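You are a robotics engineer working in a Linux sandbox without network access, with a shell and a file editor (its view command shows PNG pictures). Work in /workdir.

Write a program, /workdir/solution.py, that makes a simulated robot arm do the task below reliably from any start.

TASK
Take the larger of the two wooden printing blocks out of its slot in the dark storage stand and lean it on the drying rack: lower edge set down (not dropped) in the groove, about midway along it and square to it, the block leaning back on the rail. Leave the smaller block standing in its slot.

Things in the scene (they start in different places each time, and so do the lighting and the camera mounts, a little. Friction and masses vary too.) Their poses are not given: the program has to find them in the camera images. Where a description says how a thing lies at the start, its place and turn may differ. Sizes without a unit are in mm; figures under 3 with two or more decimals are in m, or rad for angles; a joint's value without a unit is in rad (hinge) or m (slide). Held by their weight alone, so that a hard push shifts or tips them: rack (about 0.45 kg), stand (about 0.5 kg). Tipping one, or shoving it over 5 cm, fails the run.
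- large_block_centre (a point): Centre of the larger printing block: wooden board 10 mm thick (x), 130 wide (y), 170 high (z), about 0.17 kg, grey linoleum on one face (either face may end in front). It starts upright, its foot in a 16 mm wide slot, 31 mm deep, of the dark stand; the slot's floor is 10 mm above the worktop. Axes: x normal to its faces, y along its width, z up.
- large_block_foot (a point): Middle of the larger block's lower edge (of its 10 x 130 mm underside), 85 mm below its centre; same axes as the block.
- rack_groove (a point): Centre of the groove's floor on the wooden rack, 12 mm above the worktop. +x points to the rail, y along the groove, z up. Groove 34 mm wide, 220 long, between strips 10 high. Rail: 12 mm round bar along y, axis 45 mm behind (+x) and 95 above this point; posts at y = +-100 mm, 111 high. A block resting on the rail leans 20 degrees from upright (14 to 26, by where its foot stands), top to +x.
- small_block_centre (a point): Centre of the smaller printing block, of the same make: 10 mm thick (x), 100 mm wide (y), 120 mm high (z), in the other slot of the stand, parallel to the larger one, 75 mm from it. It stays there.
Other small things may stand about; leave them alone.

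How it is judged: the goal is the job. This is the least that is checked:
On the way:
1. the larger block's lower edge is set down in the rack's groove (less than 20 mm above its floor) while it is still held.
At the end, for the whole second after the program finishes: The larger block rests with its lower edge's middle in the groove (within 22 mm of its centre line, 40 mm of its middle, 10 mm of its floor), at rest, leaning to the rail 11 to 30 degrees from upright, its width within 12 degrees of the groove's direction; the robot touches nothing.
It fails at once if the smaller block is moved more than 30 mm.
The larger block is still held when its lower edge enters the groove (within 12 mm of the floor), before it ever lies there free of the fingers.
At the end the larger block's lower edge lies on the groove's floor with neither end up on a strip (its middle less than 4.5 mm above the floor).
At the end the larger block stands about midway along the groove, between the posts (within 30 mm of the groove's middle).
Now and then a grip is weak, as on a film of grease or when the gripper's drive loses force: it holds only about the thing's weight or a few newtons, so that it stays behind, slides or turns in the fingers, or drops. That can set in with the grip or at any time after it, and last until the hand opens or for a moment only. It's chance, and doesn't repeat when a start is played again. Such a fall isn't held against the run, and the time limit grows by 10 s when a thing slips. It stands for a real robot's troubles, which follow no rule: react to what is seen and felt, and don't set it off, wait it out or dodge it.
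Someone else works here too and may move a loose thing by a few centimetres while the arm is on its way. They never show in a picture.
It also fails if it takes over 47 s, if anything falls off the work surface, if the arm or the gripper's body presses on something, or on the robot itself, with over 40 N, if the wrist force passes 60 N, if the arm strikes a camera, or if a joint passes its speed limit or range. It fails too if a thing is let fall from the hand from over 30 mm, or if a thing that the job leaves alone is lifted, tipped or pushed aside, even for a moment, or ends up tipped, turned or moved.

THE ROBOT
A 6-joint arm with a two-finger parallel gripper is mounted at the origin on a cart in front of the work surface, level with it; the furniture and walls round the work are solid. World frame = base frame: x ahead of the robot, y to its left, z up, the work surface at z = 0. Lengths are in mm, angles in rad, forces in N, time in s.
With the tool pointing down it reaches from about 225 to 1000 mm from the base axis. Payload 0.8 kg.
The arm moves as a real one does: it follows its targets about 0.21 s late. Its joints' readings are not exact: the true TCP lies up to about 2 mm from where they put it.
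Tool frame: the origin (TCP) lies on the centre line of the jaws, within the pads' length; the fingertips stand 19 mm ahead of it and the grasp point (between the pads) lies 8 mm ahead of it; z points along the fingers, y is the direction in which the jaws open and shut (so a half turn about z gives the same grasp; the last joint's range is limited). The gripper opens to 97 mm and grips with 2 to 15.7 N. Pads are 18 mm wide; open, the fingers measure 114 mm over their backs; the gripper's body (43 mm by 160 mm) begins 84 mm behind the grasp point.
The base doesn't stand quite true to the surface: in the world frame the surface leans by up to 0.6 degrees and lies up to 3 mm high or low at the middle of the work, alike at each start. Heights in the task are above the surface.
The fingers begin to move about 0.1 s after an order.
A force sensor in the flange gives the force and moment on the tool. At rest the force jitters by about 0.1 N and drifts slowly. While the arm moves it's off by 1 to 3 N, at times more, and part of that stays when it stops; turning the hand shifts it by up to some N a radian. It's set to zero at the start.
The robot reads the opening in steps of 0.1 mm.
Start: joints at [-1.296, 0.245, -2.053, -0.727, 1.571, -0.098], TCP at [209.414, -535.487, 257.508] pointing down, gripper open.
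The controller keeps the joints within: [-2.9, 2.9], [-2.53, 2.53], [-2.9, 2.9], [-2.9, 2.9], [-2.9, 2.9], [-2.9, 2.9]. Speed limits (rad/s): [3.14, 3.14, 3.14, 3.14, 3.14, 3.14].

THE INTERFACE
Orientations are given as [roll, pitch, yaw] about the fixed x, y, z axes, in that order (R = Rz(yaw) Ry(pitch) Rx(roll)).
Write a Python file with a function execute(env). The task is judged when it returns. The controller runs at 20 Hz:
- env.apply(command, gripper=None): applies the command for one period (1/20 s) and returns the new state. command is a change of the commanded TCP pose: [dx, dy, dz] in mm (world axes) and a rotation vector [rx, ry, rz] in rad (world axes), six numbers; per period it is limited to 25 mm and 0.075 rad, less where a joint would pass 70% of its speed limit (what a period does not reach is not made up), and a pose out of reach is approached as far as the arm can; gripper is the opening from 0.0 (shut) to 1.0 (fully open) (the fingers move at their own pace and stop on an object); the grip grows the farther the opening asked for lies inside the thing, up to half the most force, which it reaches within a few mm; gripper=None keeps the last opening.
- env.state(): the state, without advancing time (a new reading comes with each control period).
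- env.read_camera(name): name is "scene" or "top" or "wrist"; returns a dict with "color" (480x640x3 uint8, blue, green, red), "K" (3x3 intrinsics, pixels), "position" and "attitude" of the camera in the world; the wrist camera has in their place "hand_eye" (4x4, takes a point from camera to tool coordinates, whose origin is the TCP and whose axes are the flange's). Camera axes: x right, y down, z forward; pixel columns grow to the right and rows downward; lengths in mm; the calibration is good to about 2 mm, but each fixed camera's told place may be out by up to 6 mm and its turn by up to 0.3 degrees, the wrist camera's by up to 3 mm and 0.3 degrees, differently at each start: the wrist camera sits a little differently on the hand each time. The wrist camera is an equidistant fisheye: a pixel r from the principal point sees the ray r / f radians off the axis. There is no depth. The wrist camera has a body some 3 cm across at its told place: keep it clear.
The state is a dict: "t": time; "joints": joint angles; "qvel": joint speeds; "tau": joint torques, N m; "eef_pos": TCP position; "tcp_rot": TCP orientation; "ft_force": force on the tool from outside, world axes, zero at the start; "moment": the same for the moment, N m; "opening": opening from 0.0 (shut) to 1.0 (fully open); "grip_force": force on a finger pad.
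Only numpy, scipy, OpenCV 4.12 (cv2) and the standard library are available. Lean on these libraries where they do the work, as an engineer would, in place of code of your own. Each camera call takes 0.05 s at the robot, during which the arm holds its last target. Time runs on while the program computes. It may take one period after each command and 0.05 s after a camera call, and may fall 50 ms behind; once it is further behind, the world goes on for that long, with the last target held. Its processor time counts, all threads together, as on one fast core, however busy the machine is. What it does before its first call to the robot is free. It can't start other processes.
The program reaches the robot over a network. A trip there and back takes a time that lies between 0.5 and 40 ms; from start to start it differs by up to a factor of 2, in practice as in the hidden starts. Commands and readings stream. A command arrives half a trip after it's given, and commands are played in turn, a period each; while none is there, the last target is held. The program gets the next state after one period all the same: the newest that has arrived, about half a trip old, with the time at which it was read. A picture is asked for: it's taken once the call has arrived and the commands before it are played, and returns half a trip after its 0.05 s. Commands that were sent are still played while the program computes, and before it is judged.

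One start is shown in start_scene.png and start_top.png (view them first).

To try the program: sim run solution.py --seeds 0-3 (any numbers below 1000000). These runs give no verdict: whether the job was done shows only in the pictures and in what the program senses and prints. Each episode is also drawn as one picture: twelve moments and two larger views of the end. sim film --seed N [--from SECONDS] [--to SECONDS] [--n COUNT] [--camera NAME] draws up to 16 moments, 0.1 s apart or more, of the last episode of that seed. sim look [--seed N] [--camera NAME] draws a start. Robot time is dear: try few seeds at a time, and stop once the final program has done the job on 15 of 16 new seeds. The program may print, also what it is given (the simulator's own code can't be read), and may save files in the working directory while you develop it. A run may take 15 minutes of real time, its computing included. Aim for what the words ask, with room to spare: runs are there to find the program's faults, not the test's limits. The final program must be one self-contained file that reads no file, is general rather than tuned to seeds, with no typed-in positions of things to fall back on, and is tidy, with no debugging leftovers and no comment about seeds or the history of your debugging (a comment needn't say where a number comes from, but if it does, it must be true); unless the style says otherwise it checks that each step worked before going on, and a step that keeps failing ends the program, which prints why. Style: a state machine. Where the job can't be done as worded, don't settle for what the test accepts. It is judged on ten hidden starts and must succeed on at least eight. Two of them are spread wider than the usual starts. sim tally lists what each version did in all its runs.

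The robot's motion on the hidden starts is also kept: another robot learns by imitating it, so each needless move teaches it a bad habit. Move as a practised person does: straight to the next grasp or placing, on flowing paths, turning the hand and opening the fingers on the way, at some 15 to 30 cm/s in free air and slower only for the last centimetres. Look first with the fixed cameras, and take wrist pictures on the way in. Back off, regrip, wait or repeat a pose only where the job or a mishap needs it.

View /workdir/start_scene.png

View /workdir/start_top.png

```bash
cd /workdir; ls -la; sim --help; sim run --help; sim look --help; sim film --help; nproc; python3 -c "import scipy,cv2,numpy;print(scipy.__version__,cv2.__version__,numpy.__version__)"
```

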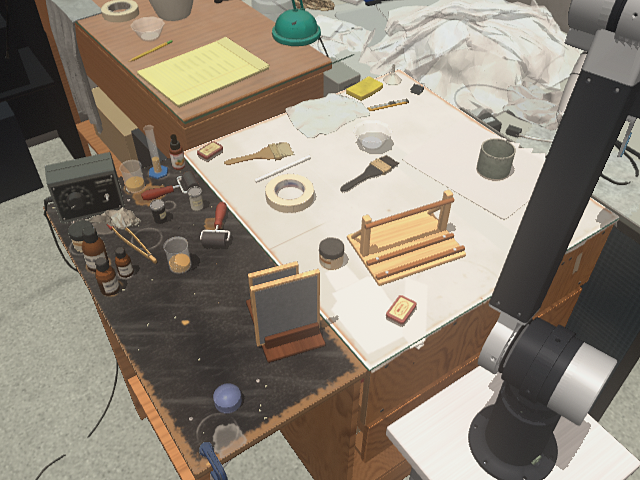

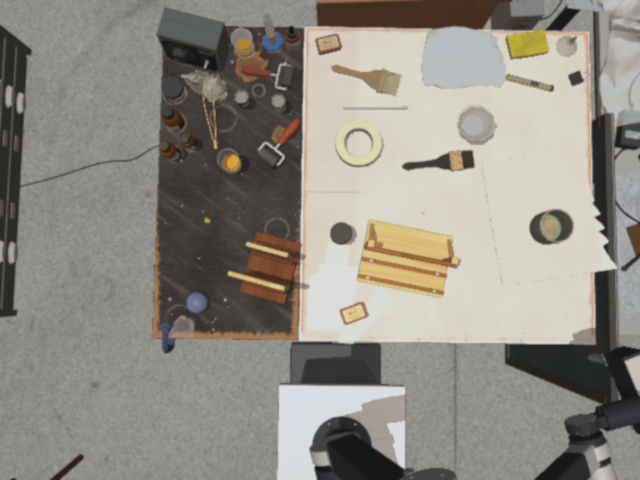

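```text
total 860
drwxr-xr-x  3 agent agent   4096 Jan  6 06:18 .
drwxr-xr-x 23 root  root    4096 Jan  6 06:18 ..
drwxr-xr-x  2 agent agent   4096 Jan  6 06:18 pics
-rw-r--r--  1 agent agent 507468 Jan  1  1970 start_scene.png
-rw-r--r--  1 agent agent 357924 Jan  1  1970 start_top.png
usage: sim [-h] {run,look,film,tally} ...

positional arguments:
  {run,look,film,tally}

options:
  -h, --help            show this help message and exit
usage: sim run [-h] [--seeds SEEDS] [--film] program

positional arguments:
  program

options:
  -h, --help     show this help message and exit
  --seeds SEEDS
  --film
usage: sim look [-h] [--seed SEED] [--camera CAMERA]

options:
  -h, --help       show this help message and exit
  --seed SEED
  --camera CAMERA
usage: sim film [-h] [--seed SEED] [--from START] [--to STOP] [--n N]
                [--camera CAMERA]

options:
  -h, --help       show this help message and exit
  --seed SEED
  --from START
  --to STOP
  --n N
  --camera CAMERA
4
1.16.1 4.12.0 2.3.5
```

```bash
cd /workdir; for s in 1 2 3; do sim look --seed $s; done; sim look --seed 1 --camera wrist; ls pics; sim tally
```

```text
picture: /workdir/pics/look_1.png
picture: /workdir/pics/look_2.png
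picture: /workdir/pics/look_3.png
picture: /workdir/pics/look_4.png
look_1.png
look_2.png
look_3.png
look_4.png
no runs yet
```

View /workdir/pics/look_1.png

View /workdir/pics/look_2.png

View /workdir/pics/look_3.png

View /workdir/pics/look_4.png

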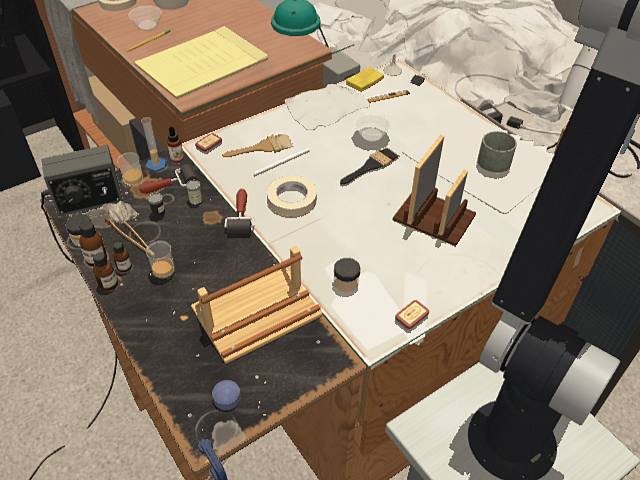

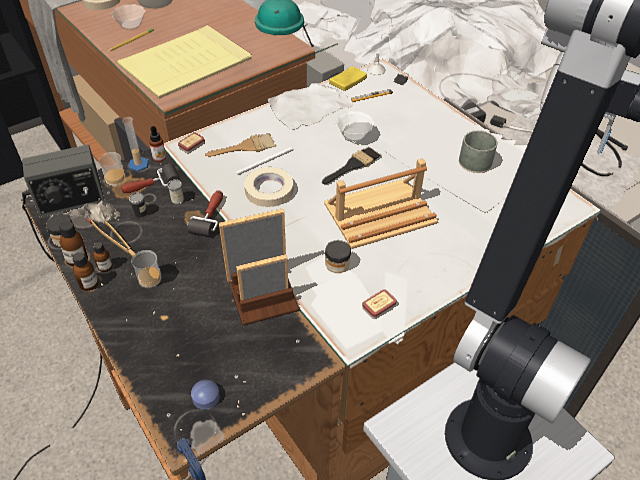

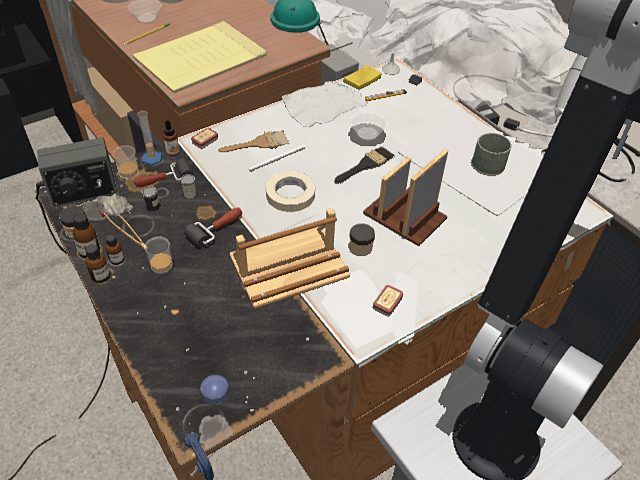

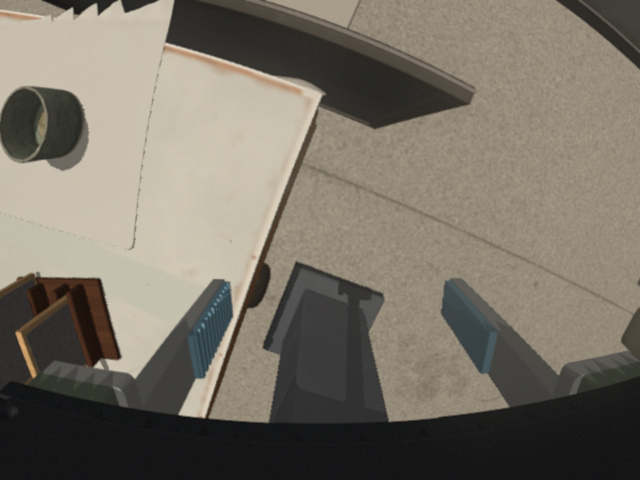

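```bash
cd /workdir; mkdir -p data dev; cat > dev/grab.py <<'E'
import pickle, time, os, numpy as np
def execute(env):
    d={n:env.read_camera(n) for n in ("scene","top","wrist")}
    d["state"]=env.state()
    k=len(os.listdir("/workdir/data"))
    pickle.dump(d,open("/workdir/data/g%03d_%d.pkl"%(k,os.getpid()),"wb"))
    np.set_printoptions(precision=3,suppress=True)
    if k<2:
        for n in ("scene","top","wrist"): print(n,{a:b for a,b in d[n].items() if a!="color"})
        print(d["state"])
E
time sim run dev/grab.py --seeds 0-3; ls data pics
```

```text
seed 0: ran (1.53 s)
  peaks (forces smoothed over 0.04 s; joint_speed as a share of its limit): {'wrist_N': 0.02, 'joint_speed': 0.0}
seed 1: ran (1.52 s)
  peaks (forces smoothed over 0.04 s; joint_speed as a share of its limit): {'wrist_N': 0.02, 'joint_speed': 0.0}
  printed:
    scene {'K': array([[637.927,   0.   , 312.606],
           [  0.   , 637.927, 238.794],
           [  0.   ,   0.   ,   1.   ]]), 'position': array([-228.238,  575.734, 1039.483]), 'attitude': array([-2.377,  0.   , -2.167])}
    top {'K': array([[545.752,   0.   , 329.628],
           [  0.   , 545.752, 244.324],
           [  0.   ,   0.   ,   1.   ]]), 'position': array([ 411.963,   60.761, 1394.6  ]), 'attitude': array([-3.083, -0.013, -1.59 ])}
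    wrist {'K': array([[371.648,   0.   , 319.812],
           [  0.   , 371.648, 235.297],
           [  0.   ,   0.   ,   1.   ]]), 'hand_eye': array([[   0.001,   -0.969,   -0.245,   64.835],
           [   1.   ,    0.001,   -0.   ,   -9.863],
           [   0.001,   -0.245,    0.969, -133.928],
           [   0.   ,    0.   ,    0.   ,    1.   ]])}
    {'t': 0.2167, 'joints': array([-1.296,  0.246, -2.053, -0.726,  1.571, -0.098]), 'qvel': array([-0.   ,  0.   , -0.   , -0.001, -0.   ,  0.   ]), 'tau': array([  0.017, -19.729,  10.413,  -1.496,   0.006,  -0.004]), 'eef_pos': array([ 209.286, -535.051,  256.746]), 'tcp_rot': array([-3.141,  0.002, -1.198]), 'ft_force': array([0.005, 0.063, 0.176]), 'moment': array([ 0.01 , -0.014, -0.016]), 'grip_force': 0.0, 'opening': 0.9995443247721624}
seed 2: ran (1.53 s)
  peaks (forces smoothed over 0.04 s; joint_speed as a share of its limit): {'wrist_N': 0.02, 'joint_speed': 0.0}
seed 3: ran (1.57 s)
  peaks (forces smoothed over 0.04 s; joint_speed as a share of its limit): {'wrist_N': 0.02, 'joint_speed': 0.0}
  printed:
    scene {'K': array([[637.927,   0.   , 312.606],
           [  0.   , 637.927, 238.794],
           [  0.   ,   0.   ,   1.   ]]), 'position': array([-239.557,  568.805, 1049.686]), 'attitude': array([-2.381, -0.022, -2.15 ])}
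    top {'K': array([[545.752,   0.   , 329.628],
           [  0.   , 545.752, 244.324],
           [  0.   ,   0.   ,   1.   ]]), 'position': array([ 413.402,   52.998, 1418.452]), 'attitude': array([-3.075, -0.004, -1.583])}
    wrist {'K': array([[371.648,   0.   , 319.812],
           [  0.   , 371.648, 235.297],
           [  0.   ,   0.   ,   1.   ]]), 'hand_eye': array([[   0.001,   -0.969,   -0.245,   64.835],
           [   1.   ,    0.001,   -0.   ,   -9.862],
           [   0.001,   -0.245,    0.969, -133.928],
           [   0.   ,    0.   ,    0.   ,    1.   ]])}
    {'t': 0.25, 'joints': array([-1.296,  0.246, -2.053, -0.726,  1.571, -0.098]), 'qvel': array([ 0.,  0., -0., -0., -0., -0.]), 'tau': array([  0.012, -19.897,  10.49 ,  -1.495,   0.009,   0.005]), 'eef_pos': array([ 209.288, -535.044,  256.742]), 'tcp_rot': array([-3.141,  0.002, -1.198]), 'ft_force': array([-0.04 , -0.027, -0.146]), 'moment': array([ 0.004, -0.021, -0.017]), 'grip_force': 0.0, 'opening': 0.9995443247721624}
4 run
data:
g000_956.pkl
g001_959.pkl
g002_955.pkl
g003_953.pkl

pics:
look_1.png
look_2.png
look_3.png
look_4.png

real	0m10.739s
user	0m0.059s
sys	0m0.009s
```

```bash
cd /workdir; rm data/*; cat > dev/grab.py <<'E'
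import pickle, os
def execute(env):
    d={n:env.read_camera(n) for n in ("scene","top","wrist")}
    d["state"]=env.state()
    f="/workdir/data/g%d_%d.pkl"%(os.getpid(),d["top"]["position"][2]*100)
    pickle.dump(d,open(f,"wb"))
    print("FILE",f)
E
cat > dev/ren.py <<'E'
import sys,re,os
s=None
for l in sys.stdin:
    m=re.match(r"seed (\d+)",l)
    if m: s=int(m.group(1))
    m=re.search(r"FILE (\S+)",l)
    if m: os.rename(m.group(1),"/workdir/data/s%d.pkl"%s)
E
sim run dev/grab.py --seeds 0-23 | python3 dev/ren.py; ls data
cat > dev/mont.py <<'E'
import pickle,cv2,numpy as np
ims=[]
for s in range(24):
    d=pickle.load(open(f"data/s{s}.pkl","rb"))
    im=d["top"]["color"][130:370,140:560].copy()
    cv2.putText(im,str(s),(5,20),0,.7,(0,0,255),2); ims.append(im)
cv2.imwrite("pics/m.png",np.vstack([np.hstack(ims[i:i+4]) for i in range(0,24,4)]))
E
python3 dev/mont.py
```

View /workdir/pics/m.png

```text
s0.pkl
s1.pkl
s10.pkl
s11.pkl
s12.pkl
s13.pkl
s14.pkl
s15.pkl
s16.pkl
s17.pkl
s18.pkl
s19.pkl
s2.pkl
s20.pkl
s21.pkl
s22.pkl
s23.pkl
s3.pkl
s4.pkl
s5.pkl
s6.pkl
s7.pkl
s8.pkl
s9.pkl
```

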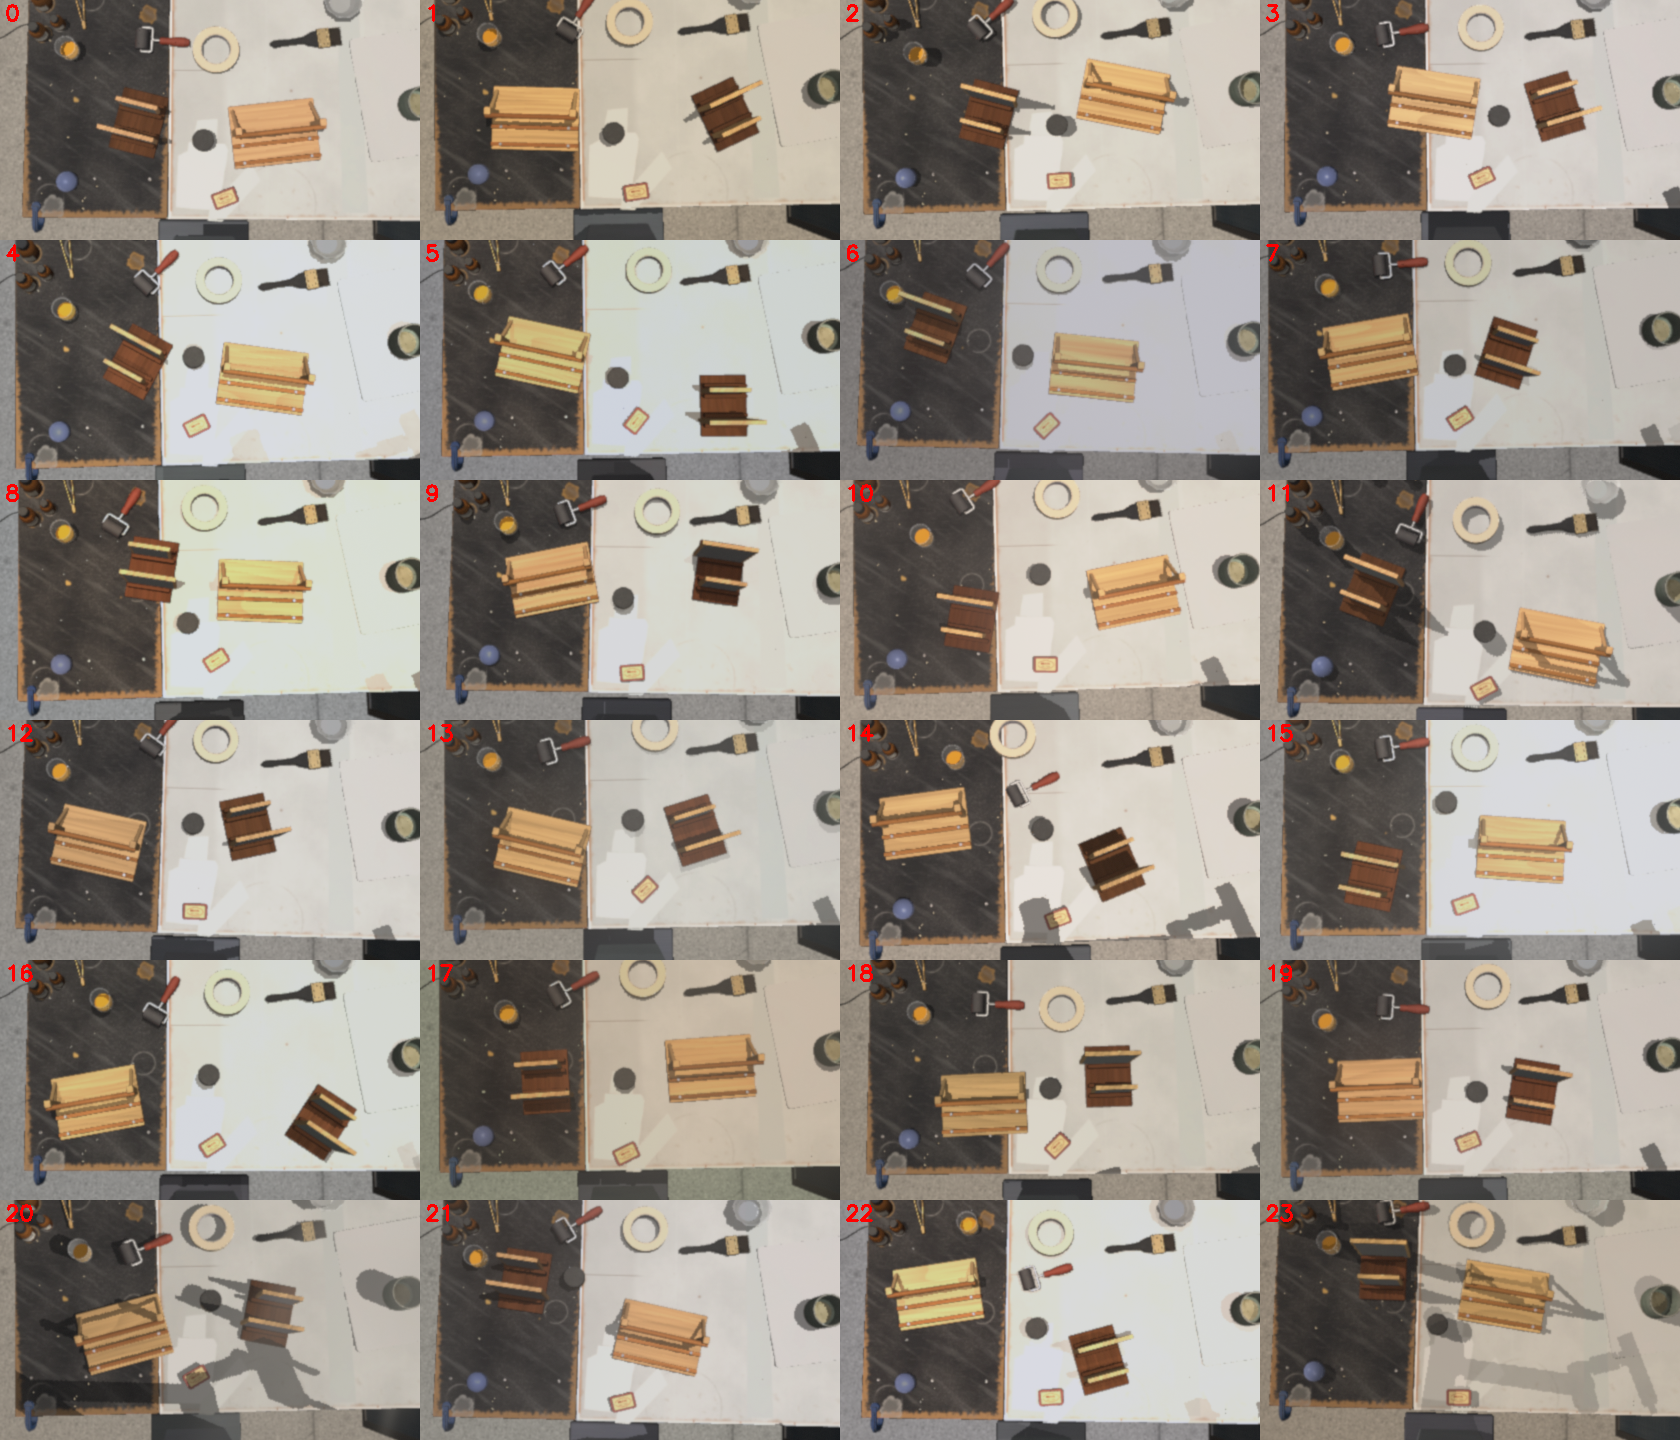

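```bash
cd /workdir; cat > dev/zoom.py <<'E'
import pickle,cv2,numpy as np
def z(s,c,x,y,w=160,h=130,k=5):
    d=pickle.load(open(f"data/s{s}.pkl","rb"))
    return cv2.resize(d[c]["color"][y:y+h,x:x+w],None,fx=k,fy=k,interpolation=cv2.INTER_CUBIC)
cv2.imwrite("pics/m.png",np.vstack([np.hstack([z(1,"scene",180,235),z(1,"scene",360,125)]),np.hstack([z(1,"top",180,185),z(1,"top",370,185)]),np.hstack([z(2,"scene",305,140),z(2,"scene",190,200)])]))
ims=[]
for s in range(24):
    d=pickle.load(open(f"data/s{s}.pkl","rb"))
    im=d["scene"]["color"][110:400,130:550].copy()
    cv2.putText(im,str(s),(5,20),0,.7,(0,0,255),2); ims.append(im)
cv2.imwrite("pics/m2.png",np.vstack([np.hstack(ims[i:i+4]) for i in range(0,24,4)]))
E
python3 dev/zoom.py
```

View /workdir/pics/m.png

View /workdir/pics/m2.png

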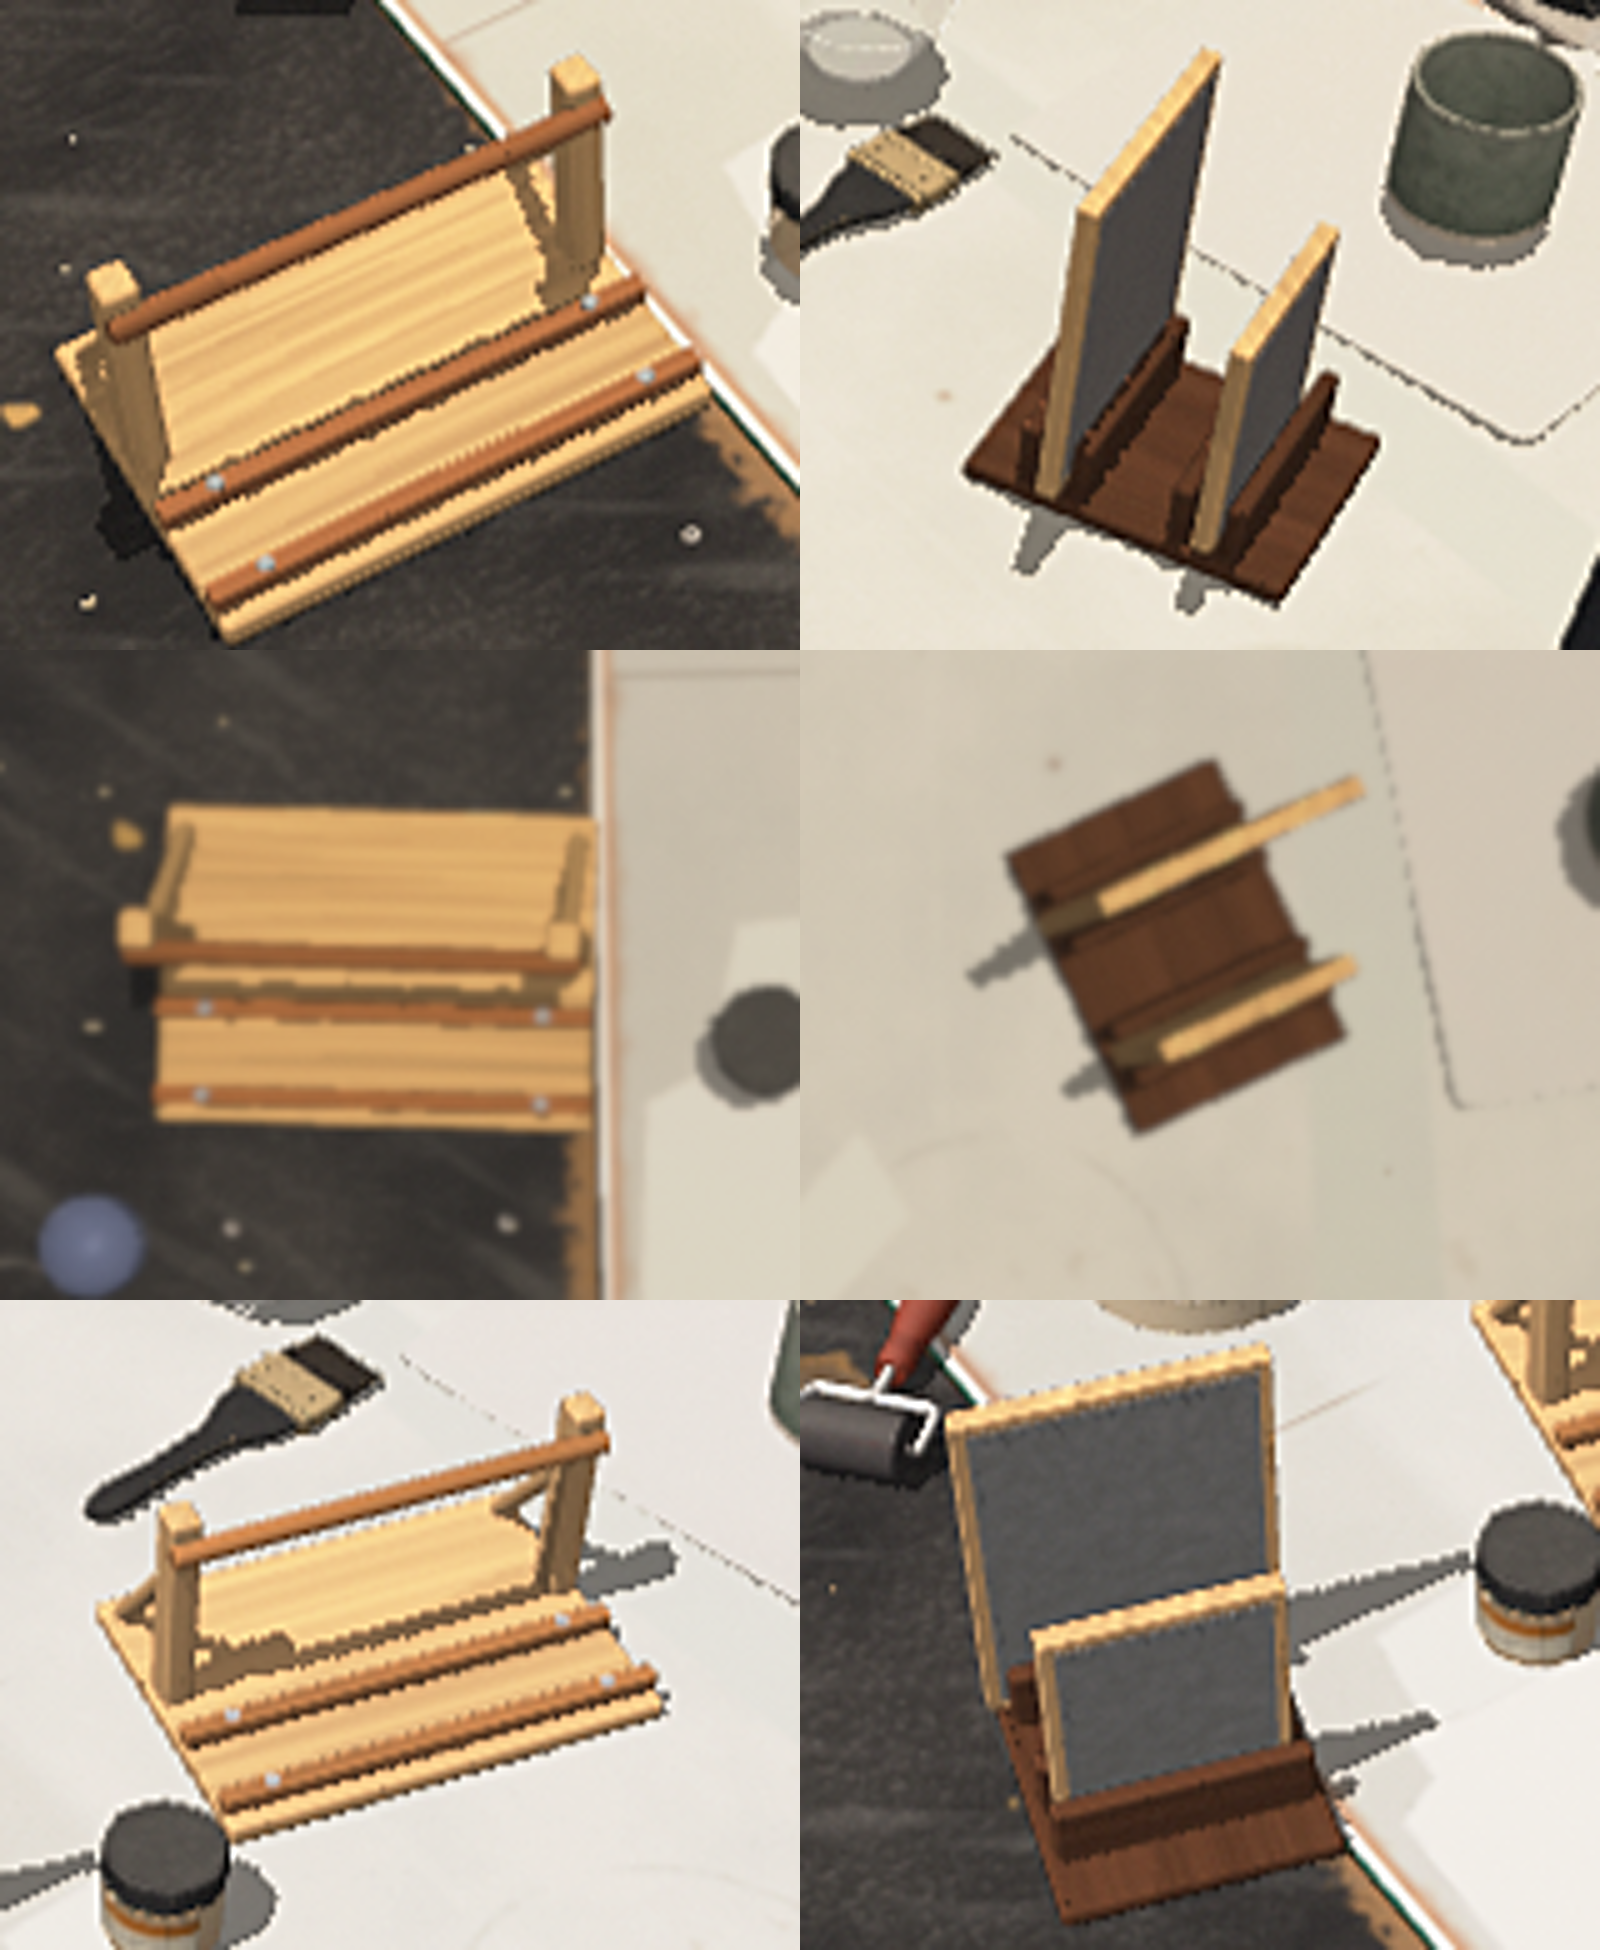

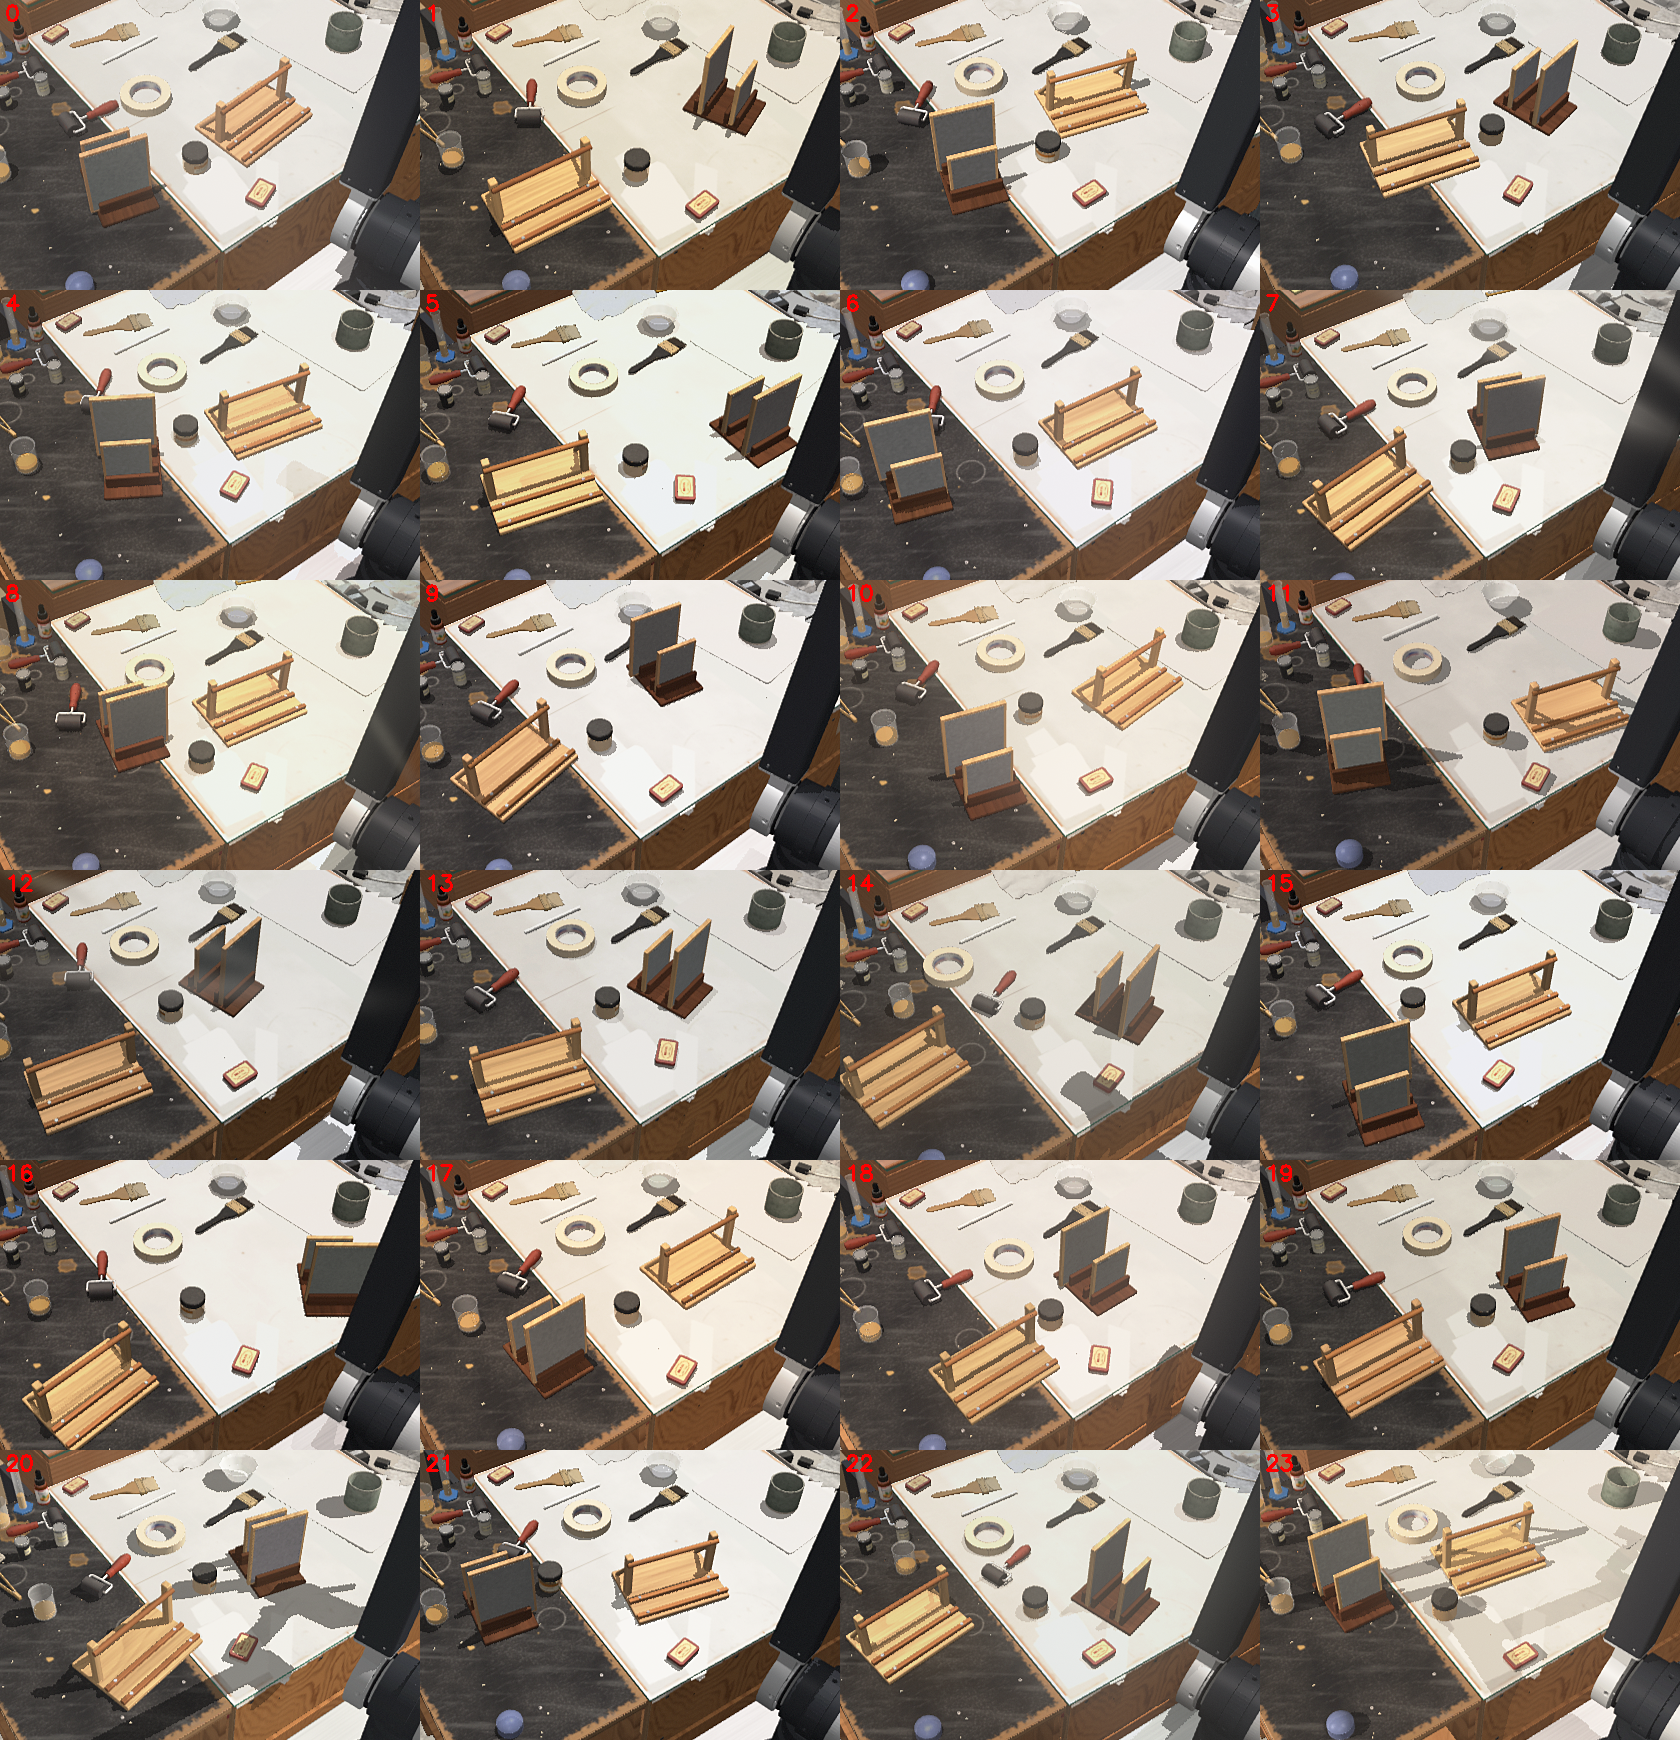

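```bash
cd /workdir; cat > dev/feat.py <<'E'
import pickle,cv2,numpy as np
from scipy.spatial.transform import Rotation as Ro
rows=[]
for s in (0,6,8,11,17,20,22,23):
    d=pickle.load(open(f"data/s{s}.pkl","rb"))
    im=d["top"]["color"].astype(np.float32)
    t=im[60:330,320:580].reshape(-1,3); w=np.median(t,0); print(s,w)
    n=(im/w)[150:350,180:540]
    b,g,r=cv2.split(n)
    c=(r+g)/2-b
    u=np.log((r+.05)/(g+.05)); v=np.log((g+.05)/(b+.05))
    f=lambda a,k:cv2.cvtColor(np.clip(a*k*255,0,255).astype(np.uint8),cv2.COLOR_GRAY2BGR)
    rows.append(np.hstack([np.clip(n*200,0,255).astype(np.uint8),f(c,2),f(u,1.7),f(v,1.7)]))
cv2.imwrite("pics/m.png",np.vstack(rows))
E
python3 dev/feat.py
```

View /workdir/pics/m.png

```text
0 [195. 204. 211.]
6 [195. 189. 190.]
8 [209. 221. 216.]
11 [190. 197. 204.]
17 [164. 183. 197.]
20 [177. 186. 191.]
22 [213. 217. 216.]
23 [164. 179. 188.]
```

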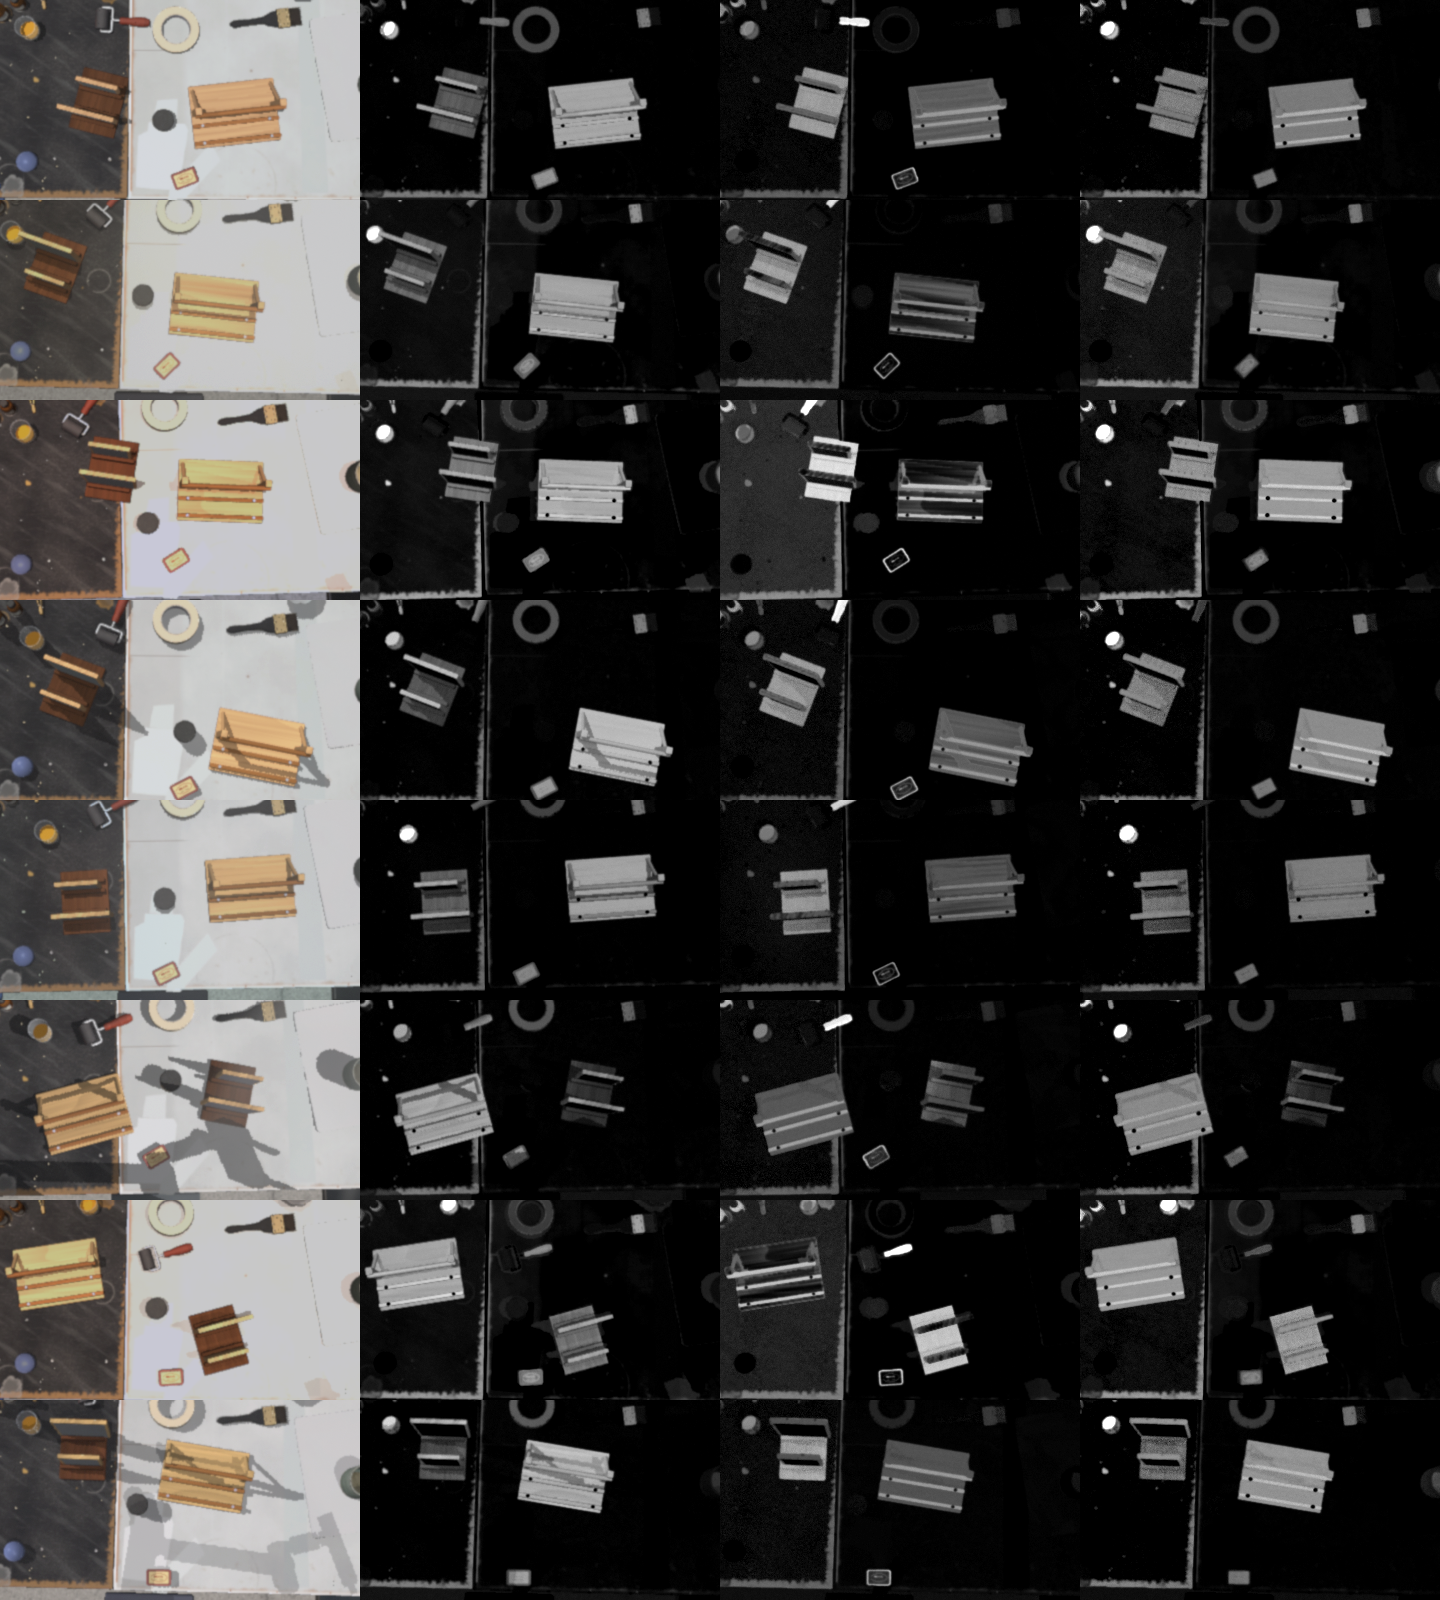

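```bash
cd /workdir; cat > dev/p0.py <<'E'
import pickle,cv2,numpy as np,time
from scipy.spatial.transform import Rotation as Ro
def proj(c,P):
    R=Ro.from_euler("xyz",c["attitude"]).as_matrix(); q=(P-c["position"])@R
    return (q[...,:2]/q[...,2:]*c["K"][0,0]+c["K"][:2,2]).astype(np.float32)
def ortho(c,im,x0,y0,yaw,z,xs,ys):
    X,Y=np.meshgrid(xs,ys,indexing="ij"); co,si=np.cos(yaw),np.sin(yaw)
    P=np.stack([x0+co*X-si*Y,y0+si*X+co*Y,np.full_like(X,z)],-1)
    return cv2.remap(im,proj(c,P),None,cv2.INTER_LINEAR)
acc={}
for s in range(24):
    d=pickle.load(open(f"data/s{s}.pkl","rb")); c=d["top"]
    im=c["color"].astype(np.float32); w=np.median(im[60:330,320:580].reshape(-1,3),0); n=im/w
    b,g,r=cv2.split(n); v=np.log((g+.05)/(b+.05))
    xs=np.arange(240,700,1.);ys=np.arange(-450,450,1.)
    o=ortho(c,v,0,0,0,12,xs,ys)>.17
    o=cv2.morphologyEx(o.astype(np.uint8),cv2.MORPH_CLOSE,np.ones((9,9)))
    o=cv2.morphologyEx(o,cv2.MORPH_OPEN,cv2.getStructuringElement(2,(41,41)))
    cn=max(cv2.findContours(o,0,1)[0],key=cv2.contourArea)
    (cy,cx),(a,bb),ang=cv2.minAreaRect(cn)
    yaw=-np.radians((ang+45)%90-45)
    print(s,round(cx+240),round(cy-450),round(a),round(bb),round(np.degrees(yaw),1))
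    for z in (12,22,107):
        acc.setdefault(z,[]).append(ortho(c,n,cx+240,cy-450,yaw,z,np.arange(-100,100,.4),np.arange(-130,130,.4)))
cv2.imwrite("pics/m.png",np.hstack([np.clip(np.median(acc[z],0)*200,0,255) for z in acc]))
for z in acc:
    m=np.median(acc[z],0)[:,250:400].mean(1); u=np.log((m[:,2]+.05)/(m[:,1]+.05)); v=np.log((m[:,1]+.05)/(m[:,0]+.05))
    from scipy.signal import find_peaks
    for nm,f in (("u",u),("v",v)):
        gq=np.abs(np.gradient(cv2.GaussianBlur(f[:,None],(1,0),2)[:,0] if 0 else f)); p,_=find_peaks(gq,height=gq.max()*.3,distance=8); print(z,nm,np.round(p*.4-100,1))
E
python3 dev/p0.py
```

View /workdir/pics/m.png

```text
0 482 -163 157 232 6.4
1 487 236 234 163 -2.5
2 552 -204 232 159 -12.7
3 539 92 231 163 -10.5
4 465 -151 230 157 -9.5
5 522 220 242 164 -13.1
6 477 -134 228 159 -4.7
7 513 227 164 235 9.0
8 526 -154 231 159 -3.8
9 556 221 163 235 11.8
10 510 -252 157 234 9.7
11 399 -231 236 159 -10.6
12 492 284 237 162 -11.3
13 475 226 254 163 -14.3
14 564 325 163 237 6.5
15 475 -129 228 158 -4.4
16 434 294 164 239 10.1
17 507 -207 157 223 3.1
18 443 186 163 229 1.9
19 485 236 162 233 1.1
20 464 198 166 234 13.1
21 483 -98 228 158 -11.2
22 583 294 164 239 9.6
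23 559 -123 230 159 -8.2
12 u [-81.6 -71.6 -62.8 -58.4 -27.2 -19.2  -1.2   2.    8.4  11.6  76.   79.2
  82.4]
12 v [-81.2 -76.8 -70.  -61.6 -25.6 -19.6   4.   10.4  76.   79.6]
22 u [-83.6 -79.6 -72.  -63.2 -59.2 -27.6 -24.4 -19.2  -4.8   0.    7.2  10.8
  78. ]
22 v [-80.8 -77.6 -70.4 -61.6 -26.4 -20.    2.8   9.6  78. ]
107 u [-91.2 -81.2 -78.  -73.2 -64.8 -32.4 -22.   -5.6  -2.4   4.8  72. ]
107 v [-90.4 -80.  -72.8 -31.2  -4.8   4.4  71.2]
[ WARN:0@9.099] global loadsave.cpp:1063 imwrite_ Unsupported depth image for selected encoder is fallbacked to CV_8U.
```

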